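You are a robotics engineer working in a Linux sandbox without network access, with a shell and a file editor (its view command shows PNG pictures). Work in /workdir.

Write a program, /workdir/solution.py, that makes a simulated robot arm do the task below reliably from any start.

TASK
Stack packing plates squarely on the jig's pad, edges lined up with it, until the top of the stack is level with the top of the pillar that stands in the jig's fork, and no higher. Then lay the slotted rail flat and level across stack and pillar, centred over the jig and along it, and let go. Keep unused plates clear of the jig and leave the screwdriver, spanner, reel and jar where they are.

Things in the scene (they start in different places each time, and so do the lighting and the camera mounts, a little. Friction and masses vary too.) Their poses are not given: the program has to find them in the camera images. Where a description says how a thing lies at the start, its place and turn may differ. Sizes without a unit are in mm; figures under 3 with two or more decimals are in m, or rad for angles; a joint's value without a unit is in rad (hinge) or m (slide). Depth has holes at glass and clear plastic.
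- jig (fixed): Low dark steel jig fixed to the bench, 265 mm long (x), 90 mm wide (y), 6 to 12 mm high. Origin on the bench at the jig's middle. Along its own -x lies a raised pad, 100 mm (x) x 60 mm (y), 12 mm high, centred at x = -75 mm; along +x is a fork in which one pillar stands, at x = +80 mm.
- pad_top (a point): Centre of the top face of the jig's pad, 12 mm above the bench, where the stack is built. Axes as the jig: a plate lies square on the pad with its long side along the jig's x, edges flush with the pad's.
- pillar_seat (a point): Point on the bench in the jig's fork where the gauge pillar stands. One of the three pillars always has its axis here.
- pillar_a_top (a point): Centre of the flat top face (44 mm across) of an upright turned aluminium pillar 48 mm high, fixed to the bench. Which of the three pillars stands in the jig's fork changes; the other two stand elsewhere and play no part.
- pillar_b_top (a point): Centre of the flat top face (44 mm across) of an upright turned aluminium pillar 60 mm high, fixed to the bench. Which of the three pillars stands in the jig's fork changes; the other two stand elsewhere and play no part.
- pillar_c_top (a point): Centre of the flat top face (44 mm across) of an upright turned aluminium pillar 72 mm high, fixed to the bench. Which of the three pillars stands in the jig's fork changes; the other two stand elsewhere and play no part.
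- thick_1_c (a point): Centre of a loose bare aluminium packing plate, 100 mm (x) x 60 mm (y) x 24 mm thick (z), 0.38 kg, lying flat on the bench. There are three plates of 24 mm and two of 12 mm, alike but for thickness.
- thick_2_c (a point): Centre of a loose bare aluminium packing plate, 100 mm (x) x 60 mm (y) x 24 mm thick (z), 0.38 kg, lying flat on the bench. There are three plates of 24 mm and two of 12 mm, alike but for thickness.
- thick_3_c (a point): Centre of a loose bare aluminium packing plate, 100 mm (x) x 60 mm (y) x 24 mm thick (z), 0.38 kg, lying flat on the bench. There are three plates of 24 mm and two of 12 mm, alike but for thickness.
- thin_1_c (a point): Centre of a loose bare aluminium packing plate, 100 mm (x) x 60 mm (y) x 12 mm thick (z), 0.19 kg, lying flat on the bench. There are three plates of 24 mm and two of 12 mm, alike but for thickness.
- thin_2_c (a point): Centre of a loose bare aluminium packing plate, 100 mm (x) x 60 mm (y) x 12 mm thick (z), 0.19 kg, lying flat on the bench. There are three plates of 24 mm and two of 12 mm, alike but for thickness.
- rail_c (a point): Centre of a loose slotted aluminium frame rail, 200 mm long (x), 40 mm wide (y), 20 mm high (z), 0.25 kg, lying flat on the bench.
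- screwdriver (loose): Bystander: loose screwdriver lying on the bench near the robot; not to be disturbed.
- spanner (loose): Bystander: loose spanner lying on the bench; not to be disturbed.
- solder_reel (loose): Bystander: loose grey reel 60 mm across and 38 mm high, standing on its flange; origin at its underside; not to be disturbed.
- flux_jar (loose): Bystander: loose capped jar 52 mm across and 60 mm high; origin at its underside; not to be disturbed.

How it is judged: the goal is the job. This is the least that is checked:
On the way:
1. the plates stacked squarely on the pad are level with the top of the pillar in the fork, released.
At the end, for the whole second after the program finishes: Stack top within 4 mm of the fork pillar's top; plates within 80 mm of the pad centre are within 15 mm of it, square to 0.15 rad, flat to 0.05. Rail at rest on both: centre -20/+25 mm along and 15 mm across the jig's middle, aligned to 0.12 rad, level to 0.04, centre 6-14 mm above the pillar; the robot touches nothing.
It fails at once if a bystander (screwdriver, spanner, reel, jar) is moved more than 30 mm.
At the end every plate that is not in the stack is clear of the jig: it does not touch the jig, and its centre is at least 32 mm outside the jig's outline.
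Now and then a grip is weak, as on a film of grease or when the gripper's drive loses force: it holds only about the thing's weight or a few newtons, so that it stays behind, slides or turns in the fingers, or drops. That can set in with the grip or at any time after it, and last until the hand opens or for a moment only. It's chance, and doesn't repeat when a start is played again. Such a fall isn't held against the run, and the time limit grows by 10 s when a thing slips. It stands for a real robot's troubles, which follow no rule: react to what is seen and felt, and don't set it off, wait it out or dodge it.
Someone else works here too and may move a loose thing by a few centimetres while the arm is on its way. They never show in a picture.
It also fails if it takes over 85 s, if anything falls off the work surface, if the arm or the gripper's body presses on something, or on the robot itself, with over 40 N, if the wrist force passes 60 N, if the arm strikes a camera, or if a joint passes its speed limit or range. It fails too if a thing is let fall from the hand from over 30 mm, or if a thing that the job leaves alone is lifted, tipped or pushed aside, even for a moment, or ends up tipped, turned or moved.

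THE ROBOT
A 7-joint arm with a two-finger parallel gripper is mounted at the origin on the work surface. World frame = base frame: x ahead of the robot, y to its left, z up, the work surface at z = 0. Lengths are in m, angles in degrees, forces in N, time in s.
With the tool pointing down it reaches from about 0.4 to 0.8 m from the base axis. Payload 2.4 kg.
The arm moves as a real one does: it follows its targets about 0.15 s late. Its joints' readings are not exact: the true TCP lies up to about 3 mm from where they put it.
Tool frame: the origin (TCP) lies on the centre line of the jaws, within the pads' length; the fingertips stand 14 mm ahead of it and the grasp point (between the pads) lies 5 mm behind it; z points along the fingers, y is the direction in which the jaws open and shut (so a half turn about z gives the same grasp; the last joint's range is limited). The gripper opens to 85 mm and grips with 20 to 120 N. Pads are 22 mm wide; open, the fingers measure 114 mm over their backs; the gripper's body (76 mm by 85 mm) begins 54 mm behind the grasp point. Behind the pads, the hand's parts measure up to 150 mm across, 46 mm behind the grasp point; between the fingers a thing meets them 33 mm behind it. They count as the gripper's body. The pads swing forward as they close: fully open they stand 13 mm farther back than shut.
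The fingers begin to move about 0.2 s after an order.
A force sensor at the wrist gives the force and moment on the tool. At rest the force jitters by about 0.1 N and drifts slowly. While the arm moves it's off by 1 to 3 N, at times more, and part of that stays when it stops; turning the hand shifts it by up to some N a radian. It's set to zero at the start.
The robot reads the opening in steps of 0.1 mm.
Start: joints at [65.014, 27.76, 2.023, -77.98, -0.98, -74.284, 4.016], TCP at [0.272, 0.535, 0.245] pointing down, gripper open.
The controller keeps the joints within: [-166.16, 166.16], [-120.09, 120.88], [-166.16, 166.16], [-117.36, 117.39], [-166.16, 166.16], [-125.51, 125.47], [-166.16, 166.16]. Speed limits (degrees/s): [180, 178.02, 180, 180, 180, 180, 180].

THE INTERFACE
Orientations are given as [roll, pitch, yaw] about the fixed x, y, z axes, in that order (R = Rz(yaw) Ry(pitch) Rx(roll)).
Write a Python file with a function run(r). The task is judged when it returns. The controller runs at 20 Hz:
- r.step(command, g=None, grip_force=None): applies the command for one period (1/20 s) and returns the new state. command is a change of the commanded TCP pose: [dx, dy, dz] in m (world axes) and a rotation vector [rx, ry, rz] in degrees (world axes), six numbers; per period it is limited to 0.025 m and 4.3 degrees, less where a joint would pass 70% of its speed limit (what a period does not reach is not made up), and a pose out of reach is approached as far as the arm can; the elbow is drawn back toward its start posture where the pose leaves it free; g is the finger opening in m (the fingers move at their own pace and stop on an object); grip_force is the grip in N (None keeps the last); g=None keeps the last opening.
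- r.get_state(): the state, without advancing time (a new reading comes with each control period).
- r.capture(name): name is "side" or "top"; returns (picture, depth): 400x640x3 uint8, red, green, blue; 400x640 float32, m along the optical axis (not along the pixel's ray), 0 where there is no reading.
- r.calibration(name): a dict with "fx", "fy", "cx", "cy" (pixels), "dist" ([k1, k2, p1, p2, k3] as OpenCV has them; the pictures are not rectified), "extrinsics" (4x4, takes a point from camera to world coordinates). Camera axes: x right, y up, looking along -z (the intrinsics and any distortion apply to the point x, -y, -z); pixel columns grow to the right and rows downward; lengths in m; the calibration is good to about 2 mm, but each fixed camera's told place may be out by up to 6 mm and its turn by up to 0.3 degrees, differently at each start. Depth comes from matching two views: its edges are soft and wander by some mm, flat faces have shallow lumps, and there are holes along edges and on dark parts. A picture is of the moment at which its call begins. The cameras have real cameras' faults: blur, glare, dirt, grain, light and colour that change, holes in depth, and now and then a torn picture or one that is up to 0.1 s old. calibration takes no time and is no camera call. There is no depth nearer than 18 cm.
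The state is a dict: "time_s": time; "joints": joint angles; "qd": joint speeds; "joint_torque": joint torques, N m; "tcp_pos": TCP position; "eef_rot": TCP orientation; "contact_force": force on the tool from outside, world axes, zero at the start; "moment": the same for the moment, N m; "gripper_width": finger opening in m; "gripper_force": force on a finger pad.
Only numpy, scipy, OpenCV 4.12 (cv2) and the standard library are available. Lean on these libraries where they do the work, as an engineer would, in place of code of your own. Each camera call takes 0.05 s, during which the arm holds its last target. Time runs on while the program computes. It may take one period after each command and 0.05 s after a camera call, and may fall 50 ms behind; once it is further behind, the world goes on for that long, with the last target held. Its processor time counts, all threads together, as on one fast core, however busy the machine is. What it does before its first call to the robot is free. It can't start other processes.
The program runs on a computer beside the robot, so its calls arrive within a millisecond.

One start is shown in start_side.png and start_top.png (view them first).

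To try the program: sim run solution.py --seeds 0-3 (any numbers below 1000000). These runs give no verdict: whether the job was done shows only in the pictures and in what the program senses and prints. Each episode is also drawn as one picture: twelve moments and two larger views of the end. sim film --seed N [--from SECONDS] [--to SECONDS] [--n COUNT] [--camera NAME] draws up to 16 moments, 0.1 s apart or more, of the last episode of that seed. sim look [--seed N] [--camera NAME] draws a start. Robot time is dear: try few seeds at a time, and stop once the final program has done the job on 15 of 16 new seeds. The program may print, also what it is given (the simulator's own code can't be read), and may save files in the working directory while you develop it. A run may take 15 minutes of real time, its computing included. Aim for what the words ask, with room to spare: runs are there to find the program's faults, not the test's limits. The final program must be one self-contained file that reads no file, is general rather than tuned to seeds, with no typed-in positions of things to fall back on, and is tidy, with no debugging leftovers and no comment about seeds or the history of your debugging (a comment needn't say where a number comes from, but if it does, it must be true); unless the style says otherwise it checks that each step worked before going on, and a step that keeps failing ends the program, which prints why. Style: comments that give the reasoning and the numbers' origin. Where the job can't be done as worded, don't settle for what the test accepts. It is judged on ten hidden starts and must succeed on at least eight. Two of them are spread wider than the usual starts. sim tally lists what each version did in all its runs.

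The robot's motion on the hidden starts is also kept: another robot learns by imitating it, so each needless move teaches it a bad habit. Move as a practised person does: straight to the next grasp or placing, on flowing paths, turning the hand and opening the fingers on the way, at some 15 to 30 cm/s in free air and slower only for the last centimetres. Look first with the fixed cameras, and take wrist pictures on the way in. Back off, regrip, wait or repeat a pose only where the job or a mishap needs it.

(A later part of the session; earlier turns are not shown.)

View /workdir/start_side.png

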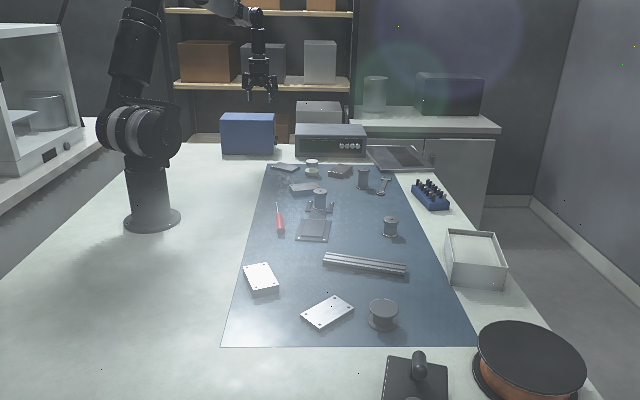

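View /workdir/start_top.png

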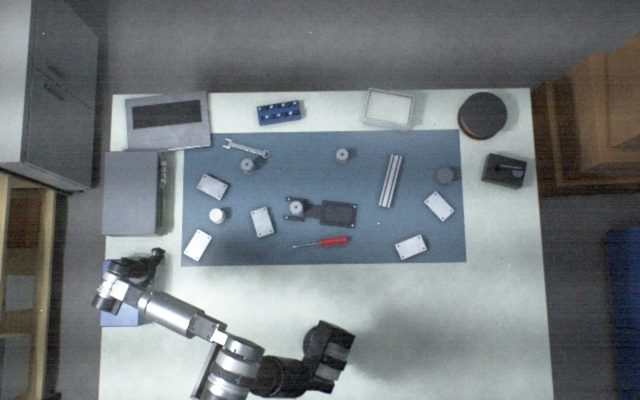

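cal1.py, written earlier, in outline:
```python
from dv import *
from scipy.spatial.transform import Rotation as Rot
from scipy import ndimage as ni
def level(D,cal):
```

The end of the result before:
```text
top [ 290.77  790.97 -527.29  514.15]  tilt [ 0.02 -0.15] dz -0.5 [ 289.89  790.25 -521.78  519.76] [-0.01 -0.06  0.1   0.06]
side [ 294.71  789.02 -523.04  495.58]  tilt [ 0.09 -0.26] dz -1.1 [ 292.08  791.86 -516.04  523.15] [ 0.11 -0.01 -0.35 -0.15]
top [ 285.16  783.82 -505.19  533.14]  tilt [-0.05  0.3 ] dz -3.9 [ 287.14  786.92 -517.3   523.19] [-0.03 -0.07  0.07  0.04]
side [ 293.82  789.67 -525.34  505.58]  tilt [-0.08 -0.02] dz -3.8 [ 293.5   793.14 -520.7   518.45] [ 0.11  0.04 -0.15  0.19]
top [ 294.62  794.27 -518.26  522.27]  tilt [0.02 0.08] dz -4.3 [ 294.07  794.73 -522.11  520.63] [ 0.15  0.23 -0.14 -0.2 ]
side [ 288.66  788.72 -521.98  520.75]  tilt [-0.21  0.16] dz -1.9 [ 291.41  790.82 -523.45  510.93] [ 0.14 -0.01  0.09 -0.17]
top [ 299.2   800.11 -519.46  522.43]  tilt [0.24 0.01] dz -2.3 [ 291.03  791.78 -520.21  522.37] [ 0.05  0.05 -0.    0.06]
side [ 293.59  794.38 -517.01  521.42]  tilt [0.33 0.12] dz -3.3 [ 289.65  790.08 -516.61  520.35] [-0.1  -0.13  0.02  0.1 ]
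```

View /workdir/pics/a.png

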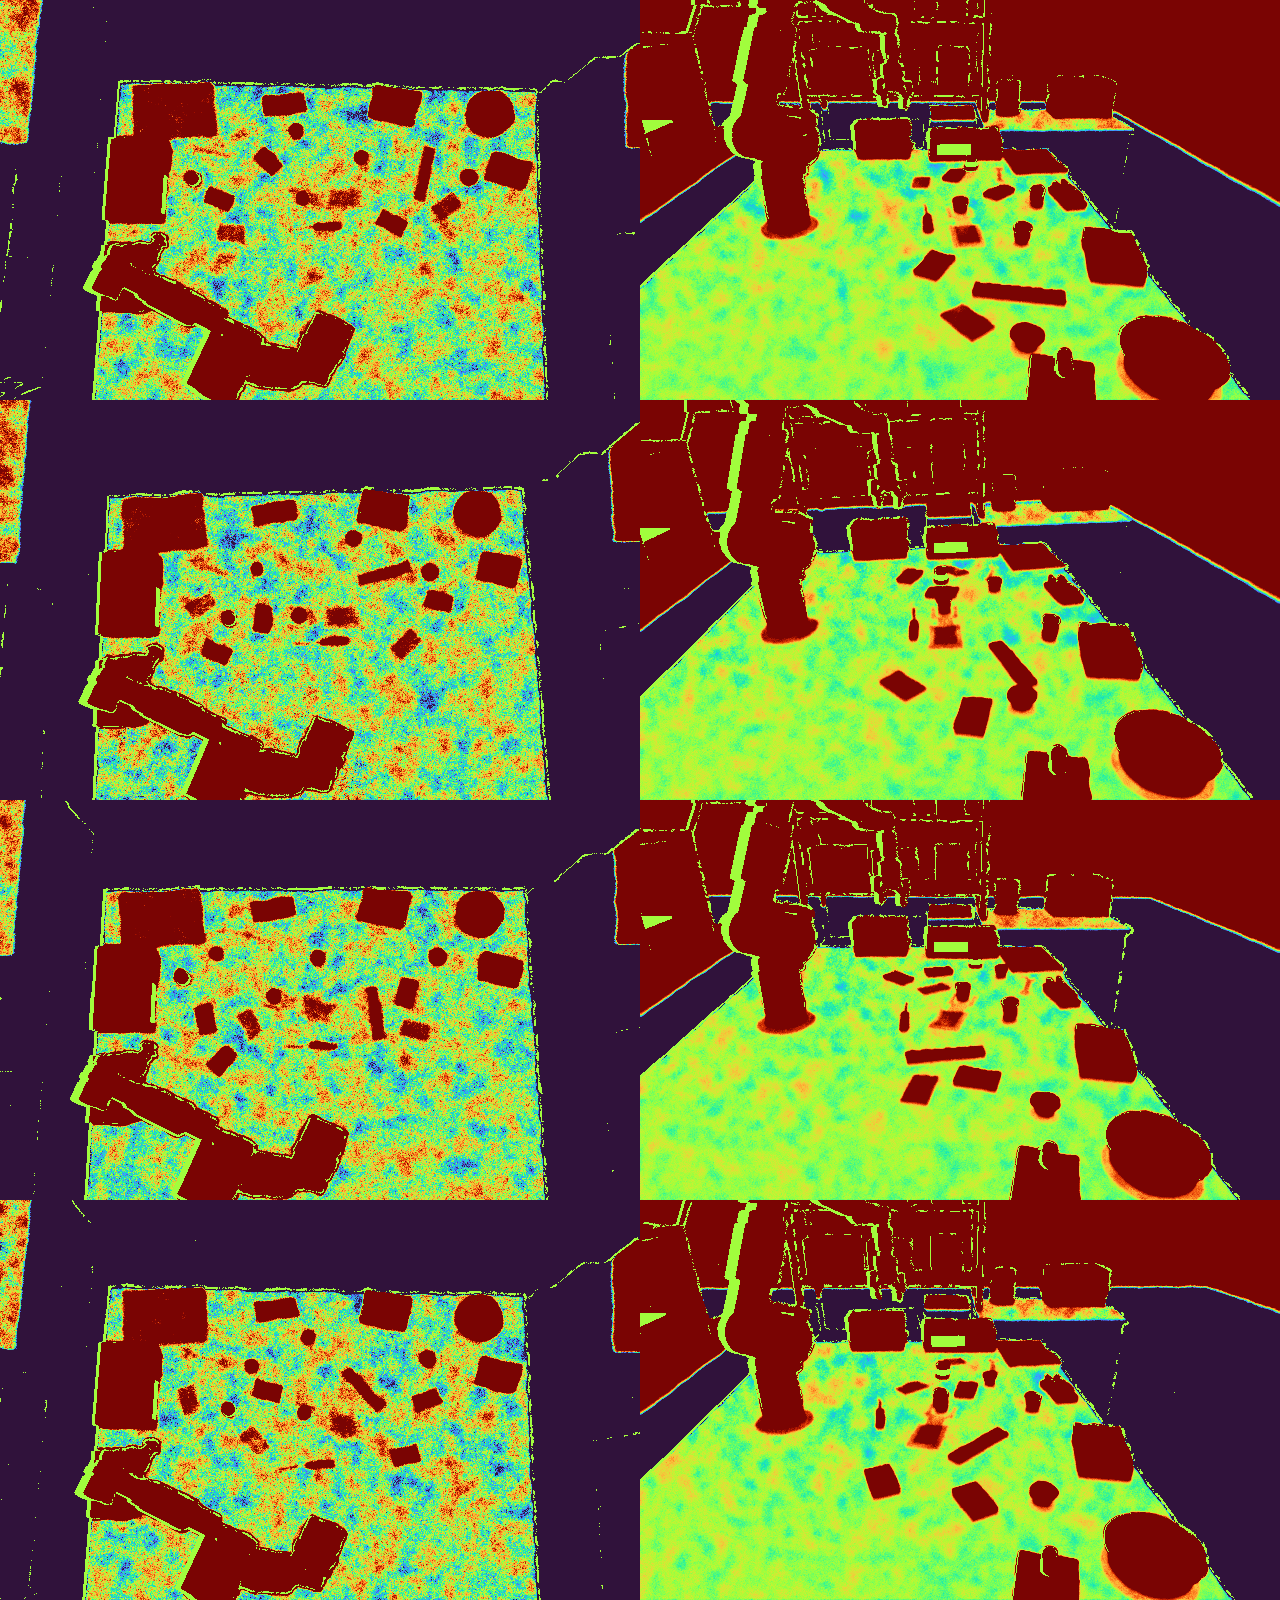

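```bash
cd /workdir; cat > j.py <<'E'
from cal1 import *
fs=sorted(glob.glob('data/p*.pkl'))
d=pickle.load(open(fs[0],'rb'));o=[]
for f in fs[:2]:
  d=pickle.load(open(f,'rb'));row=[]
  for n in('top','side'):
    D=d[n][0][1].copy();D[D==0]=np.nan
    z=cloud(D,d['cal_'+n])[...,2]
    zc=cv2.applyColorMap(np.clip((np.nan_to_num(z)+.015)/.09*255,0,255).astype('u1'),cv2.COLORMAP_TURBO); zc[np.isnan(z)]=255
    row.append(zc)
    print([np.abs(d[n][i][0].astype(int)-d[n][0][0]).mean().round(1) for i in range(6)])
  o.append(np.hstack(row))
d=pickle.load(open(fs[0],'rb'));row=[]
for n,z in(('top',.006),('side',.006)):
    D=np.array([b for a,b in d[n]]); D[D==0]=np.nan
    cal=level(np.nanmean(D,0),d['cal_'+n]); im=np.mean([a for a,b in d[n]],0).astype('u1')[...,::-1].copy()
    X,Y=np.meshgrid(np.arange(400)*-.0005+.6,np.arange(640)*-.0005+.15,indexing='ij')
    u,v=proj(np.stack([X,Y,X*0+z],-1),cal)
    row.append(cv2.convertScaleAbs(cv2.remap(im,u.astype('f4'),v.astype('f4'),cv2.INTER_CUBIC),alpha=1.7))
o.append(np.hstack(row))
cv2.imwrite('pics/a.png',np.vstack(o))
E
python3 -W ignore j.py
```

View /workdir/pics/a.png

```text
[np.float64(0.0), np.float64(6.3), np.float64(6.4), np.float64(6.3), np.float64(6.3), np.float64(10.8)]
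[np.float64(0.0), np.float64(3.3), np.float64(1.5), np.float64(1.7), np.float64(1.5), np.float64(1.5)]
[np.float64(0.0), np.float64(1.5), np.float64(0.5), np.float64(3.6), np.float64(4.4), np.float64(1.8)]
[np.float64(0.0), np.float64(2.9), np.float64(2.6), np.float64(1.2), np.float64(3.3), np.float64(1.6)]
  tilt [ 0.02 -0.15] dz -0.5   tilt [ 0.09 -0.26] dz -1.1
```

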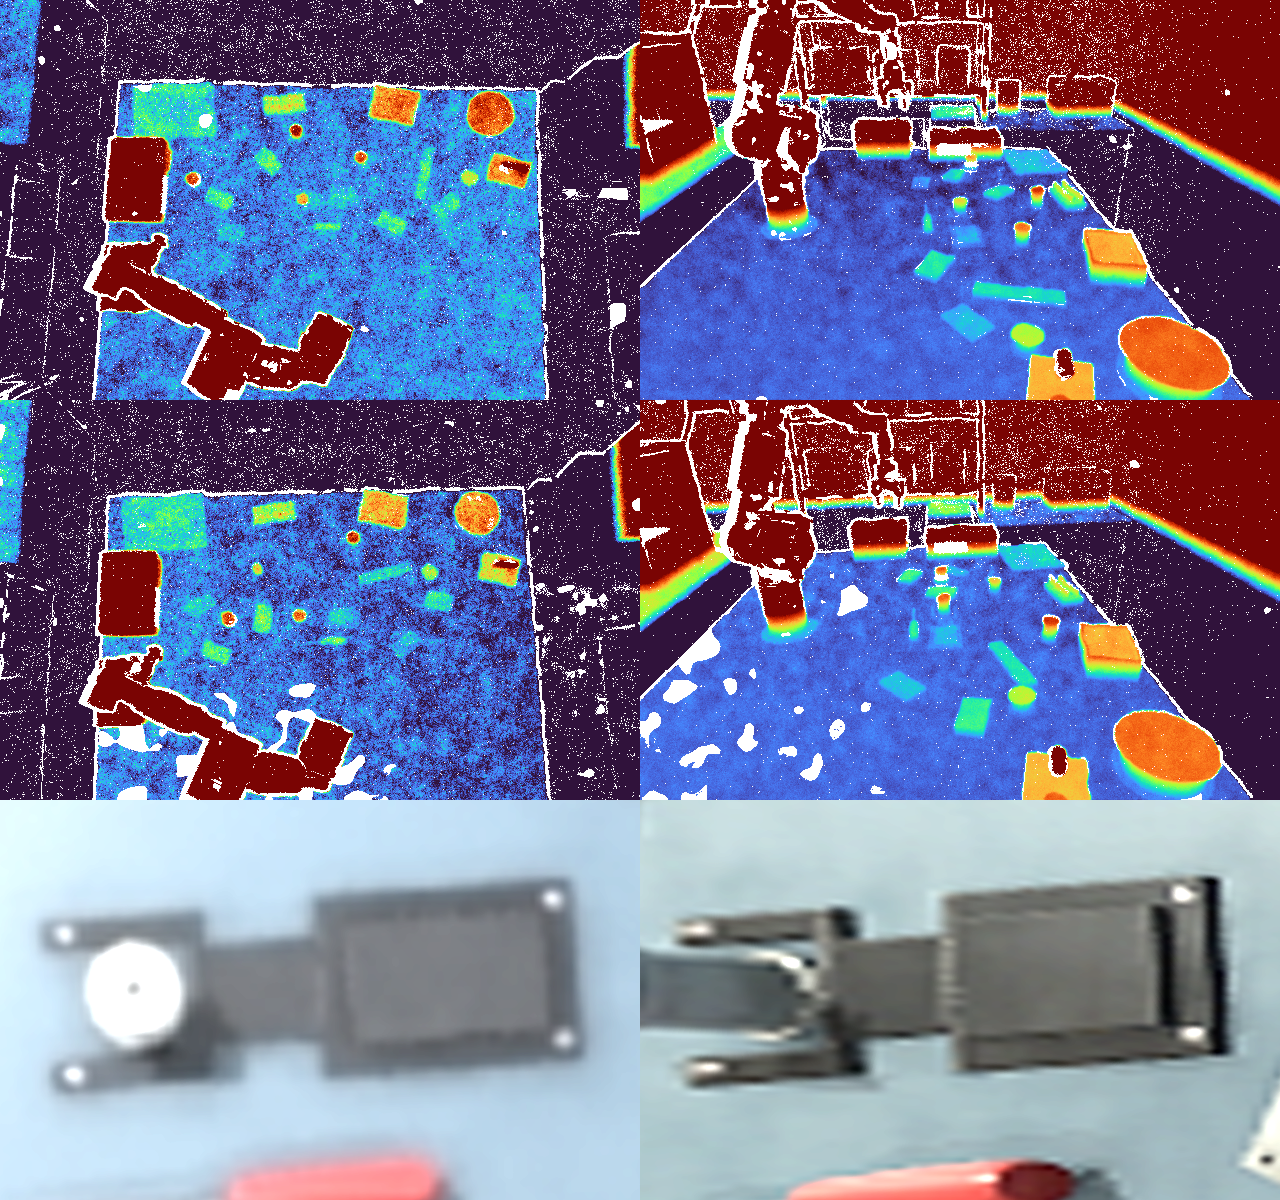

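```bash
cd /workdir; cat > see.py <<'E'
import warnings
from dataclasses import dataclass, field, replace

import cv2
import numpy as np
from scipy import ndimage, optimize
from scipy.spatial.transform import Rotation

cv2.setNumThreads(1)    # processor time counts for all threads together, so more gain nothing

# Sizes from the task sheet, in m.
THICK, THIN, RAIL = (0.100, 0.060, 0.024), (0.100, 0.060, 0.012), (0.200, 0.040, 0.020)
PAD_X, PAD_TOP = -0.075, 0.012
PILLAR_X, PILLAR_RADIUS, PILLAR_HEIGHTS = 0.080, 0.022, (0.048, 0.060, 0.072)
# Half of the jig's outline (base plate, neck, fork) in its own frame, 6 mm up, measured in
# the pictures; it agrees with the sheet's 265 x 90 mm.
JIG_HALF = np.array([(-0.140, 0), (-0.140, 0.045), (-0.010, 0.045), (-0.010, 0.025),
                     (0.042, 0.025), (0.042, 0.043), (0.125, 0.043)])
JIG_HEIGHT = 0.006

# The searched part of the bench: all that the arm reaches in front of it (0.8 m), in cells of
# about one pixel of the top camera.
CELL = 0.004
GRID = np.stack(np.meshgrid(np.arange(0.12, 0.88, CELL), np.arange(-0.70, 0.70, CELL),
                            indexing="ij"), -1)


class Failure(Exception):
    """The job cannot go on; the message says why."""


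# ---------------------------------------------------------------------------- geometry

def turn(yaw):
    c, s = np.cos(yaw), np.sin(yaw)
    return np.array([[c, -s, 0], [s, c, 0], [0, 0, 1]])


def wrap(angle, period=np.pi):
    """Angle nearest to zero; plates, rail and grasps all repeat after a half turn."""
    return (angle + period / 2) % period - period / 2


def at_height(xy, z):
    xy = np.asarray(xy, float)[..., :2]
    return np.concatenate([xy, np.broadcast_to(z, xy.shape[:-1])[..., None]], -1)


def lattice(half_x, half_y, step=0.005):
    """Points that fill a rectangle about the origin, in the plane z = 0."""
    x, y = (np.linspace(-h, h, int(2 * h / step) + 2) for h in (half_x, half_y))
    return at_height(np.stack(np.meshgrid(x, y), -1).reshape(-1, 2), 0.0)


def along_edges(corners, z, step=0.006):
    """Points and tangents along a polyline, short of its corners, which blur rounds off."""
    points, tangents = [], []
    for a, b in zip(corners[:-1], corners[1:]):
        length = np.linalg.norm(b - a)
        s = np.linspace(0.005, length - 0.005, max(2, int(length / step))) / length
        points.append(a + s[:, None] * (b - a))
        tangents.append(np.tile((b - a) / length, (len(s), 1)))
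    return at_height(np.vstack(points), z), at_height(np.vstack(tangents), 0.0)


def circle(x, z, radius, count=24):
    a = np.arange(count) * 2 * np.pi / count
    return (at_height(np.c_[x + radius * np.cos(a), radius * np.sin(a)], z),
            at_height(np.c_[-np.sin(a), np.cos(a)], 0.0))


@dataclass(eq=False)
class Pose:
    pos: np.ndarray
    rot: np.ndarray

    @property
    def yaw(self):
        return np.arctan2(self.rot[1, 0], self.rot[0, 0])

    @property
    def tilt(self):
        return np.arccos(min(1.0, self.rot[2, 2]))

    def world(self, points):
        return np.asarray(points) @ self.rot.T + self.pos

    def local(self, points):
        return (np.asarray(points) - self.pos) @ self.rot


@dataclass(eq=False)
class Block(Pose):
    """A plate or the rail. Its origin is the centre of its top face, the part the cameras see."""
    size: tuple

    @property
    def name(self):
        return {THICK: "thick plate", THIN: "thin plate", RAIL: "rail"}[self.size]

    def corners(self):
        return np.array([(1, 1), (-1, 1), (-1, -1), (1, -1), (1, 1)]) * self.size[:2] / 2

    def edges(self):
        return along_edges(self.corners(), 0.0)

    def face(self, grow=0.0):
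        return self.world(lattice(self.size[0] / 2 + grow, self.size[1] / 2 + grow))

    def covers(self, points, grow=0.0):
        offset = (np.asarray(points)[..., :2] - self.pos[:2]) @ turn(self.yaw)[:2, :2]
        return (abs(offset) < np.array(self.size[:2]) / 2 + grow).all(-1)


@dataclass(eq=False)
class Jig(Pose):
    pillar: float

    def edges(self):
        parts = [along_edges(JIG_HALF * (1, side), JIG_HEIGHT) for side in (1, -1)]
        parts.append(circle(PILLAR_X, self.pillar, PILLAR_RADIUS))
        return tuple(np.vstack(p) for p in zip(*parts))

    def distance(self, points):
        """How far points lie outside the rectangle round the jig."""
        p = self.local(at_height(points, 0.0))
        low, high = JIG_HALF[1] * (1, -1), (JIG_HALF[-1, 0], JIG_HALF[1, 1])
        return np.linalg.norm(p[..., :2] - np.clip(p[..., :2], low, high), axis=-1)


# ---------------------------------------------------------------------------- cameras

class Camera:
    """A fixed camera. Its pose is held in OpenCV's axes (y down, looking along +z)."""

    def __init__(self, name, told):
        self.name = name
        self.matrix = np.array([[told["fx"], 0, told["cx"]], [0, told["fy"], told["cy"]], [0, 0, 1]])
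        self.dist = np.array(told["dist"], float)
        frame = np.array(told["extrinsics"], float)
        self.pose = Pose(frame[:3, 3], frame[:3, :3] * (1, -1, -1))
        pixels = np.mgrid[:640, :400].T.reshape(-1, 1, 2).astype(np.float32)
        rays = cv2.undistortPoints(pixels, self.matrix, self.dist).reshape(400, 640, 2)
        self.rays = at_height(rays, 1.0)

    def project(self, points, pose=None):
        p = (pose or self.pose).local(points)
        x, y = p[..., 0] / p[..., 2], p[..., 1] / p[..., 2]
        if self.dist.any():     # written out: cv2.projectPoints is slow on whole grids
            k1, k2, p1, p2, k3 = self.dist
            r2 = x * x + y * y
            gain = 1 + r2 * (k1 + r2 * (k2 + r2 * k3))
            x, y = (x * gain + 2 * p1 * x * y + p2 * (r2 + 2 * x * x),
                    y * gain + 2 * p2 * x * y + p1 * (r2 + 2 * y * y))
        return np.stack([x, y], -1) * self.matrix[[0, 1], [0, 1]] + self.matrix[:2, 2]

    def level(self, depth):
        """Correct tilt and height so that the bench comes out as the plane z = 0.

        0.3 degrees of tilt is 10 mm on the bench from 2 m up, the largest error there is.
        """
        p = self.pose.world(self.rays[::3, ::3] * depth[::3, ::3, None]).reshape(-1, 3)
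        p = p[(abs(p[:, 2]) < 0.025) & (np.hypot(p[:, 0], p[:, 1]) < 0.95) & (p[:, 0] > -0.2)]
        design, keep = at_height(p, 1.0), np.ones(len(p), bool)
        for band in (0.012, 0.008, 0.006, 0.006, 0.006):    # closes in on twice the depth's lumps
            plane = np.linalg.lstsq(design[keep], p[keep, 2], rcond=None)[0]
            keep = abs(design @ plane - p[:, 2]) < band
        pos = self.pose.pos - (0, 0, plane @ at_height(self.pose.pos, 1.0))
        self.pose = Pose(pos, Rotation.from_rotvec([-plane[1], plane[0], 0]).as_matrix() @ self.pose.rot)


class View:
    """What one camera shows: colour, and per pixel the height of the surface (NaN in holes)."""

    def __init__(self, camera, shots):
        self.camera = camera
        pictures = np.array([picture for picture, _ in shots])
        # The median drops a torn picture.
        self.picture = np.sort(pictures, 0)[len(shots) // 2].astype(np.float32)
        depths = np.array([depth for _, depth in shots])
        total, count = (cv2.blur(a.sum(0, dtype=np.float32), (3, 3)) for a in (depths, depths > 0))
        self.depth = np.where(count > 0.3, total / np.maximum(count, 0.3), np.nan)
        self.update()

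    def update(self):
        """Work out the heights; needed again whenever the camera's pose is corrected."""
        pose = self.camera.pose
        self.z = (pose.pos[2] + self.depth * (self.camera.rays @ pose.rot[2])).astype(np.float32)
        self.z_around = cv2.dilate(np.nan_to_num(self.z), np.ones((5, 5), np.uint8))

    def sample(self, layer, points):
        u, v = np.rint(np.moveaxis(self.camera.project(points), -1, 0)).astype(int)
        return layer[np.clip(v, 0, 399), np.clip(u, 0, 639)]

    def rise(self, points):
        """Height of what is seen on the ray to each point, less the point's own."""
        return self.sample(self.z, points) - points[..., 2]

    def surface(self, points):
        """+1 where a surface is seen at the points, -1 where none is, 0 where they are hidden.

        The vote changes sign at 6 mm, half the least step in height between things.
        """
        rise = self.rise(points)
        return np.where(rise < 0.02, np.clip((0.006 - abs(rise)) / 0.003, -1, 1), 0)


# ---------------------------------------------------------------------------- finding things

def edge_profiles(view, pose, span=8.0, step=0.25):
    """Colour contrast across each visible edge point of a model, up to `span` pixels each way.

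    Also returns how many steps each point moves along its profile per unit of
    (x, y, yaw, z, roll, pitch) of the model.
    """
    points, tangents = pose.edges()
    points, tangents = pose.world(points), tangents @ pose.rot.T
    visible = view.sample(view.z_around, points) < points[:, 2] + 0.03
    if not visible.any():
        return np.zeros((0, int(2 * span / step) + 1)), np.zeros((0, 6))
    points, tangents = points[visible], tangents[visible]
    project, tiny = view.camera.project, 1e-4
    pixels = project(points)
    normals = (project(points + tiny * tangents) - pixels)[:, ::-1] * (1, -1)
    normals /= np.linalg.norm(normals, axis=1, keepdims=True)
    arm, (x, y, z) = points - pose.pos, np.eye(3)
    moves = (x, y, np.cross(z, arm), z, np.cross(x, arm), np.cross(y, arm))
    slopes = np.stack([((project(points + tiny * m) - pixels) * normals).sum(1) for m in moves], 1)
    offsets = np.arange(-span, span + step / 2, step)
    where = (pixels[:, None] + offsets[:, None] * normals[:, None]).astype(np.float32)
    colours = cv2.remap(view.picture, where, None, cv2.INTER_LINEAR, borderMode=cv2.BORDER_REPLICATE)
    contrast = ndimage.gaussian_filter1d(colours, 0.6 / step, axis=1, order=1, mode="nearest")
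    # The root keeps one glaring edge from outvoting all the dim ones.
    return np.sqrt(np.linalg.norm(contrast, axis=2) / step), slopes / (tiny * step)


NUDGES = np.random.default_rng(0).standard_normal((300, 6))
NUDGES = np.vstack([NUDGES, -NUDGES])


def fit_edges(views, pose, spread=(0.004, 0.004, 0.06)):
    """Slide a model onto the colour edges; depth edges wander by some mm, these do not.

    `spread` is the doubt in (x, y, yaw) or in (x, y, yaw, z, roll, pitch). Returns the fitted
    model and how much its edges stand out from their surroundings (1 is not at all).
    """
    profiles, slopes = (np.vstack(p) for p in zip(*(edge_profiles(v, pose) for v in views)))
    if len(profiles) < 12:
        return pose, 1.0
    rows, middle = np.arange(len(profiles)), profiles.shape[1] // 2
    change, doubt = np.zeros(6), np.pad(spread, (0, 6 - len(spread)))
    for shrink in (1, 0.5, 0.25, 0.12):
        tries = change + NUDGES * doubt * shrink
        columns = np.clip(np.rint(tries @ slopes.T).astype(int) + middle, 0, 2 * middle)
        scores = profiles[rows, columns].mean(1)
        change = tries[np.argsort(scores)[-(3 if shrink == 1 else 12):]].mean(0)
    rot = Rotation.from_rotvec(change[[4, 5, 2]]).as_matrix() @ pose.rot
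    return replace(pose, pos=pose.pos + change[[0, 1, 3]], rot=rot), scores.max() / profiles.mean()


def face_votes(views, grid, z):
    """Votes for a level face at height z over a grid.

    The rays are aimed 3 mm low: a slanting view counts the upper 6 mm of a block's near side
    as face, and this shares the excess equally between the near and the far edge.
    """
    votes = 0
    for view in views:
        rise = view.rise(at_height(grid, z - 0.003)) - 0.003
        votes = votes + np.where(rise < 0.02, np.clip((0.006 - abs(rise)) / 0.003, -1, 1), 0)
    return (votes / len(views)).astype(np.float32)


def find_rectangles(views, size, z, grid, yaws, count):
    """The best places for a level block whose top is at z: face inside, no face in a rim."""
    votes = face_votes(views, grid, z)
    reach = np.arange(-(n := int(np.hypot(*size[:2]) / 2 / CELL) + 4), n + 1) * CELL
    cells = np.stack(np.meshgrid(reach, reach, indexing="ij"), -1)
    scores = []
    for yaw in yaws:
        model = Block(np.zeros(3), turn(yaw), size)
        inside = model.covers(cells)
        rim = model.covers(cells, 0.012) & ~inside
        scores.append(cv2.filter2D(votes, -1, inside / inside.sum() - rim / rim.sum(),
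                                   borderType=cv2.BORDER_CONSTANT))
    best, which, found = np.max(scores, 0), np.argmax(scores, 0), []
    for _ in range(count):
        cell = np.unravel_index(best.argmax(), best.shape)
        block = Block(at_height(grid[cell], z), turn(yaws[which[cell]]), size)
        found.append((float(best[cell]), block))
        best[block.covers(grid, 0.01)] = -2
    return found


def height_map(view):
    """Height of things over GRID, from the top camera's points."""
    points = view.camera.pose.world(view.camera.rays * view.depth[..., None]).reshape(-1, 3)
    points = points[np.isfinite(points[:, 2])]
    cells = np.rint((points[:, :2] - GRID[0, 0]) / CELL).astype(int)
    inside = ((cells >= 0) & (cells < GRID.shape[:2])).all(1)
    heights = np.full(GRID.shape[:2], -1.0, np.float32)
    np.maximum.at(heights, tuple(cells[inside].T), points[inside, 2])
    # Holes (the clear jar has them) take the height of their tallest neighbour.
    heights = np.where(heights > -1, heights, ndimage.maximum_filter(heights, 5))
    return cv2.medianBlur(np.maximum(heights, 0), 3)


def median_rise(views, points):
    """Mean over the cameras of how far the seen surface lies above some model points."""
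    rises = [rise[rise < 0.03] for rise in (view.rise(points) for view in views)]
    medians = [np.median(rise) for rise in rises if len(rise) > len(points) / 4]
    return np.mean(medians) if medians else np.nan


def find_jig(views, heights):
    """Try every pillar-like thing as the one in the fork, with the jig at every turn round it."""
    labels, count = ndimage.label((heights > 0.036) & (heights < 0.09))
    tries = []
    for label, box in enumerate(ndimage.find_objects(labels), 1):
        cells = labels[box] == label
        if not 0.4 < cells.sum() * CELL ** 2 / (np.pi * PILLAR_RADIUS ** 2) < 2.2:
            continue
        centre, height = at_height(GRID[box][cells].mean(0), 0.0), np.percentile(heights[box][cells], 70)
        jigs = [Jig(centre - PILLAR_X * turn(yaw)[:, 0], turn(yaw), height)
                for yaw in np.radians(np.arange(0, 360, 4))]
        # In depth the pad is 12 mm high, the neck 6 mm, and beside the neck there is bench.
        parts = np.vstack([lattice(0.04, 0.02, 0.01) + (PAD_X, 0, PAD_TOP),
                           lattice(0.025, 0.018, 0.01) + (0.015, 0, JIG_HEIGHT)])
        points = np.array([jig.world(parts) for jig in jigs])
        votes = np.mean([view.surface(points) for view in views], (0, 2))
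        peaks = np.flatnonzero((votes == ndimage.maximum_filter1d(votes, 9, mode="wrap")) & (votes > 0))
        tries += [(votes[i], jigs[i]) for i in peaks]
    fits = []
    for votes, jig in sorted(tries, key=lambda t: -t[0])[:6]:
        jig, _ = fit_edges(views[:1], jig, (0.005, 0.005, 0.06))
        jig, contrast = fit_edges(views[:1], jig, (0.002, 0.002, 0.02))
        fits.append((contrast + votes / 2, jig))
    DEBUG['jig'] = sorted([round(f[0], 2) for f in fits])[::-1]
    if not fits:
        raise Failure("the jig is not to be seen")
    return max(fits, key=lambda f: f[0])[1]


def gauge_pillar(views, jig):
    """Which pillar is in the fork: by depth, and by where its rim lies in the side picture."""
    top = lattice(0.010, 0.010, 0.003) + (PILLAR_X, 0, 0)
    merits = []
    for height in PILLAR_HEIGHTS:
        rise = median_rise(views, jig.world(top + (0, 0, height)))
        rim = Pose(jig.pos, jig.rot)
        rim.edges = lambda: circle(PILLAR_X, height, PILLAR_RADIUS)
        profiles = edge_profiles(views[1], rim)[0]
        middle = profiles.shape[1] // 2
        contrast = profiles[:, middle - 2:middle + 3].mean() / profiles.mean() if len(profiles) else 1
        merits.append((contrast, np.nan_to_num(rise, nan=0.03)))
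    DEBUG['pillar'] = np.round(np.array(merits) * (1, 1000), 2).tolist()
    return PILLAR_HEIGHTS[np.argmax([c - abs(rise) / 0.012 for c, rise in merits])]


def find_blocks(views, jig):
    """The rail and up to five plates lying flat on the bench, clear of each other."""
    yaws, tries = np.radians(np.arange(0, 180, 10)), []
    for size, count in ((RAIL, 2), (THICK, 5), (THIN, 6)):
        for votes, block in find_rectangles(views, size, size[2], GRID, yaws, count):
            if votes > 0.5 and jig.distance(block.pos) > 0.01:
                block, contrast = fit_edges(views[:1], block)
                tries.append((votes + contrast, block, votes))
    blocks, left = [], {RAIL: 1, THICK: 3, THIN: 2}
    DEBUG['blocks'] = []
    for merit, block, votes in sorted(tries, key=lambda t: -t[0]):
        ok = merit > 2.3 and left[block.size] and not any(b.covers(block.pos) for b in blocks)
        DEBUG['blocks'].append(('+' if ok else '-') + block.name[:5] + ' %.2f %.2f' % (votes, merit - votes))
        if ok:
            blocks.append(block)
            left[block.size] -= 1
    return blocks


def reconcile(views, blocks):
    """Make the cameras agree, and halve what is left of their errors.

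    The side camera is moved until it sees the blocks where the top camera does. The two told
    places are out independently, so the best guess then lies halfway between both.
    """
    top, side = (view.camera for view in views)
    points, pixels = [], []
    for block in blocks:
        seen, contrast = fit_edges(views[1:], block, (0.004, 0.006, 0.02))
        if contrast > 1.25:
            corners = at_height(block.corners()[:4], 0.0)
            points.append(block.world(corners))
            pixels.append(side.project(seen.world(corners)))
    if len(points) < 3:
        return
    points, pixels = np.vstack(points), np.vstack(pixels)

    def moved(change):
        return Pose(side.pose.pos + change[:3], Rotation.from_rotvec(change[3:]).as_matrix() @ side.pose.rot)

    def misfit(change):
        # In standard deviations: half a pixel; the told 6 mm and 0.3 degrees, or about a
        # third of that in what the levelling has settled.
        return np.r_[(side.project(points, moved(change)) - pixels).ravel() / 0.5,
                     change / (0.006, 0.006, 0.002, 0.001, 0.001, 0.005)]

    change = optimize.least_squares(misfit, np.zeros(6), loss="soft_l1", x_scale=0.001).x
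    DEBUG['reg'] = (len(points) // 4, np.round(change * 1e3, 1), np.round(np.sqrt(np.mean(misfit(change)[:-6] ** 2)) / 2, 2))
    before, side.pose = side.pose, moved(change)
    centre = points.mean(0)
    shift = at_height(before.world(side.pose.local(centre)) - centre, 0.0) / 2
    rot = turn(-change[5] / 2)
    for pose in (top.pose, side.pose, *blocks):
        pose.pos, pose.rot = centre + shift + rot @ (pose.pos - centre), rot @ pose.rot
    for view in views:
        view.update()
DEBUG = {}
E
cat > tsee.py <<'E'
import sys,time,pickle,glob
from see import *
import cal1
def draw(views,things):
    o=[]
    for v,(r0,r1,c0,c1) in zip(views,((110,290,160,490),(150,360,200,490))):
        s=3; im=cv2.resize(v.picture[r0:r1,c0:c1,::-1].astype('u1'),None,fx=s,fy=s,interpolation=cv2.INTER_CUBIC)
        for t in things:
            col={THICK:(0,0,255),THIN:(0,255,0)}.get(getattr(t,'size',0),(0,255,255))
            for p in v.camera.project(t.world(t.edges()[0])):
                cv2.circle(im,tuple(np.rint(((p-(c0,r0)+.5)*s-.5)*16).astype(int)),10,col,-1,cv2.LINE_AA,4)
        o.append(np.pad(im,((0,630-len(im)),(0,0),(0,0))))
    return np.hstack(o)
if __name__=='__main__':
  out=[]
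  for f in sorted(glob.glob('data/p*.pkl')):
    d=pickle.load(open(f,'rb')); t=[time.process_time()]
    cams=[Camera(n,d['cal_'+n]) for n in('top','side')]
    views=[View(c,d[c.name][:3]) for c in cams]; t.append(time.process_time())
    for v in views: v.camera.level(v.depth); v.update()
    H=height_map(views[0]); t.append(time.process_time()); jig=find_jig(views,H); t.append(time.process_time())
    bl=find_blocks(views,jig); t.append(time.process_time()); reconcile(views,bl)
    jig,_=fit_edges(views[:1],jig,(.003,.003,.01)); jig.pillar=gauge_pillar(views,jig); t.append(time.process_time())
    j2,c=fit_edges(views,jig,(.002,.002,.01))
    print(f,np.diff(t).round(2),jig.pillar,(j2.pos-jig.pos).round(4),j2.yaw-jig.yaw); [print('  ',k,v) for k,v in DEBUG.items()]
    for v in views:
        c=v.camera; T=np.eye(4);T[:3,:3]=c.pose.rot*(1,-1,-1);T[:3,3]=c.pose.pos
        print('   mat',cal1.mat(v.picture,{**d['cal_'+c.name],'extrinsics':T})[::2]-(290,790,-520,520))
    for b in bl:
        b2,c=fit_edges(views[1:],b,(.002,.002,.02)); print('   ',b.name,b.pos.round(3),((b2.pos-b.pos)*1e3).round(1),round(np.degrees(b2.yaw-b.yaw),1),round(c,2),round(median_rise(views,b.face(-.01))*1e3,1))
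    out.append(draw(views,bl+[j2]))
  cv2.imwrite('pics/a.png',np.vstack(out[-4:]))
E
python3 tsee.py
```

View /workdir/pics/a.png

```text
data/p0_223681.pkl [0.1  0.04 0.04 0.21 0.02] 0.048 [-0.0004 -0.0001  0.    ] -0.0002559007283842174
   jig [np.float64(2.45), np.float64(1.95), np.float64(1.55), np.float64(1.5), np.float64(1.38), np.float64(1.12)]
   blocks ['+thick 1.41 3.25', '+thin  1.49 3.10', '+thick 1.30 3.22', '+thick 1.36 2.84', '+thin  1.33 2.75', '-thin  0.70 2.73', '+rail 1.44 1.91', '-thin  0.81 1.54', '-thin  0.68 1.62', '-rail 0.69 1.41', '-thick 0.63 1.42', '-thick 0.60 1.33']
   reg (6, array([-0.2, -8.1,  0.9,  1. , -0. ,  1.2]), np.float64(0.19))
   pillar [[1.94, 0.34], [0.98, -28.43], [0.62, -46.89]]
   mat [1.54 1.93 1.98 3.53]
   mat [0.82 2.33 1.94 6.29]
    thick plate [0.642 0.218 0.024] [ 0.1 -0.1  0. ] 1.3 2.35 -1.4
    thin plate [0.371 0.343 0.012] [-0.8 -1.3  0. ] -0.1 2.22 -1.2
    thick plate [0.495 0.395 0.024] [-0.1 -1.4  0. ] -0.1 1.67 -1.4
    thick plate [ 0.423 -0.242  0.024] [-0.1 -0.4  0. ] -0.3 2.74 -2.0
    thin plate [ 0.489 -0.448  0.012] [0.3 0.4 0. ] 0.6 3.01 1.8
    rail [ 0.61  -0.365  0.02 ] [-0.1 -0.3  0. ] -0.1 2.17 -0.6
data/p1_199222.pkl [0.1  0.03 0.04 0.21 0.02] 0.06 [-0.0013 -0.0009  0.    ] -0.0017648340589637712
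   jig [np.float64(2.14), np.float64(1.65), np.float64(1.65), np.float64(1.6), np.float64(1.44), np.float64(1.23)]
   blocks ['+thin  1.32 2.97', '+thick 1.42 2.66', '+thick 1.29 2.57', '+thick 1.34 2.51', '+thin  1.06 2.64', '+rail 1.34 1.98', '-thin  0.63 1.67', '-rail 0.72 1.49', '-thick 0.68 1.49', '-thin  0.67 1.44', '-thin  0.66 1.39', '-thick 0.61 1.30']
   reg (6, array([-2.6,  3.2,  1.3, -0.7,  0.1,  4. ]), np.float64(0.32))
   pillar [[1.13, 8.81], [1.41, -0.54], [0.9, -19.12]]
   mat [0.41 0.16 1.02 1.5 ]
   mat [-0.11 -0.28  1.57 -0.63]
    thin plate [ 0.352 -0.316  0.012] [ 0.7 -1.   0. ] -0.5 2.74 1.0
    thick plate [ 0.506 -0.445  0.024] [0.2 0.7 0. ] 0.1 2.77 -1.4
    thick plate [0.455 0.208 0.024] [ 4.  -1.5  0. ] 2.5 1.88 1.6
    thick plate [0.336 0.375 0.024] [0.3 1.2 0. ] -0.1 1.69 -0.3
    thin plate [0.512 0.437 0.012] [ 3.9 -1.8  0. ] 3.0 1.55 -2.1
    rail [ 0.618 -0.249  0.02 ] [-0.7 -2.2  0. ] 0.2 1.77 -0.2
data/p2_216728.pkl [0.11 0.03 0.05 0.2  0.02] 0.06 [ 0.0014 -0.0007  0.    ] 0.006321917857254222
   jig [np.float64(2.13), np.float64(1.63), np.float64(1.6), np.float64(1.51), np.float64(1.43), np.float64(1.42)]
   blocks ['+thin  1.51 3.26', '+thick 1.49 3.09', '+thin  1.40 2.86', '+thick 1.24 2.94', '+thick 1.21 2.86', '+rail 1.40 1.96', '-thin  0.69 2.00', '-thin  0.76 1.67', '-thick 0.65 1.60', '-thin  0.65 1.50', '-rail 0.67 1.00', '-thick 0.58 0.95']
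   reg (6, array([-0.2, -0.3,  1. ,  1.1,  0. , -2.9]), np.float64(0.14))
   pillar [[1.37, 10.14], [2.14, -2.81], [1.05, -39.61]]
   mat [ 2.66  3.39 -1.99  0.79]
   mat [ 2.31  3.54 -1.46 -1.49]
    thin plate [ 0.409 -0.359  0.012] [ 0.1 -0.1  0. ] 0.1 3.63 1.6
    thick plate [ 0.541 -0.328  0.024] [-0.3  0.   0. ] 0.2 3.23 2.1
    thin plate [0.432 0.244 0.012] [ 0.5 -0.1  0. ] 1.3 2.2 0.2
    thick plate [0.451 0.405 0.024] [-1.1  0.4  0. ] 2.3 1.6 -2.0
    thick plate [0.303 0.336 0.024] [-0.6 -1.   0. ] -0.4 1.97 -0.8
    rail [ 0.468 -0.215  0.02 ] [ 0.1 -0.3  0. ] 0.1 1.9 0.5
data/p3_210651.pkl [0.12 0.03 0.04 0.2  0.02] 0.072 [-0.0009  0.0014  0.    ] -0.0014461956479612237
   jig [np.float64(2.43), np.float64(1.81), np.float64(1.61), np.float64(1.5), np.float64(1.35), np.float64(1.31)]
   blocks ['+thick 1.58 2.76', '+thin  1.24 3.05', '+thin  1.32 2.86', '+thick 1.45 2.61', '+thick 1.64 2.33', '+rail 1.47 1.73', '-rail 0.78 1.69', '-thin  0.68 1.74', '-thick 0.67 1.35', '-thick 0.73 1.26', '-thin  0.61 1.34']
   reg (6, array([-2.3, -5.6, -0. ,  1.1, -0.1, -2.2]), np.float64(0.23))
   pillar [[1.12, 14.18], [1.3, 8.78], [2.11, -0.81]]
   mat [0.55 1.21 1.89 4.44]
   mat [-0.59  0.82  1.48  2.33]
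    thick plate [0.548 0.187 0.024] [-1.  -0.8  0. ] 0.0 3.46 -1.4
    thin plate [0.511 0.478 0.012] [ 0.8 -4.9  0. ] -0.6 1.61 -0.3
    thin plate [0.364 0.231 0.012] [ 0.4 -0.7  0. ] 0.6 2.58 -0.9
    thick plate [ 0.527 -0.404  0.024] [ 0.2 -0.4  0. ] -0.1 3.57 -0.9
    thick plate [ 0.319 -0.324  0.024] [-0.2  0.5  0. ] -0.5 2.97 -0.2
    rail [ 0.561 -0.17   0.02 ] [-0.4 -0.2  0. ] -0.2 2.43 0.1
```

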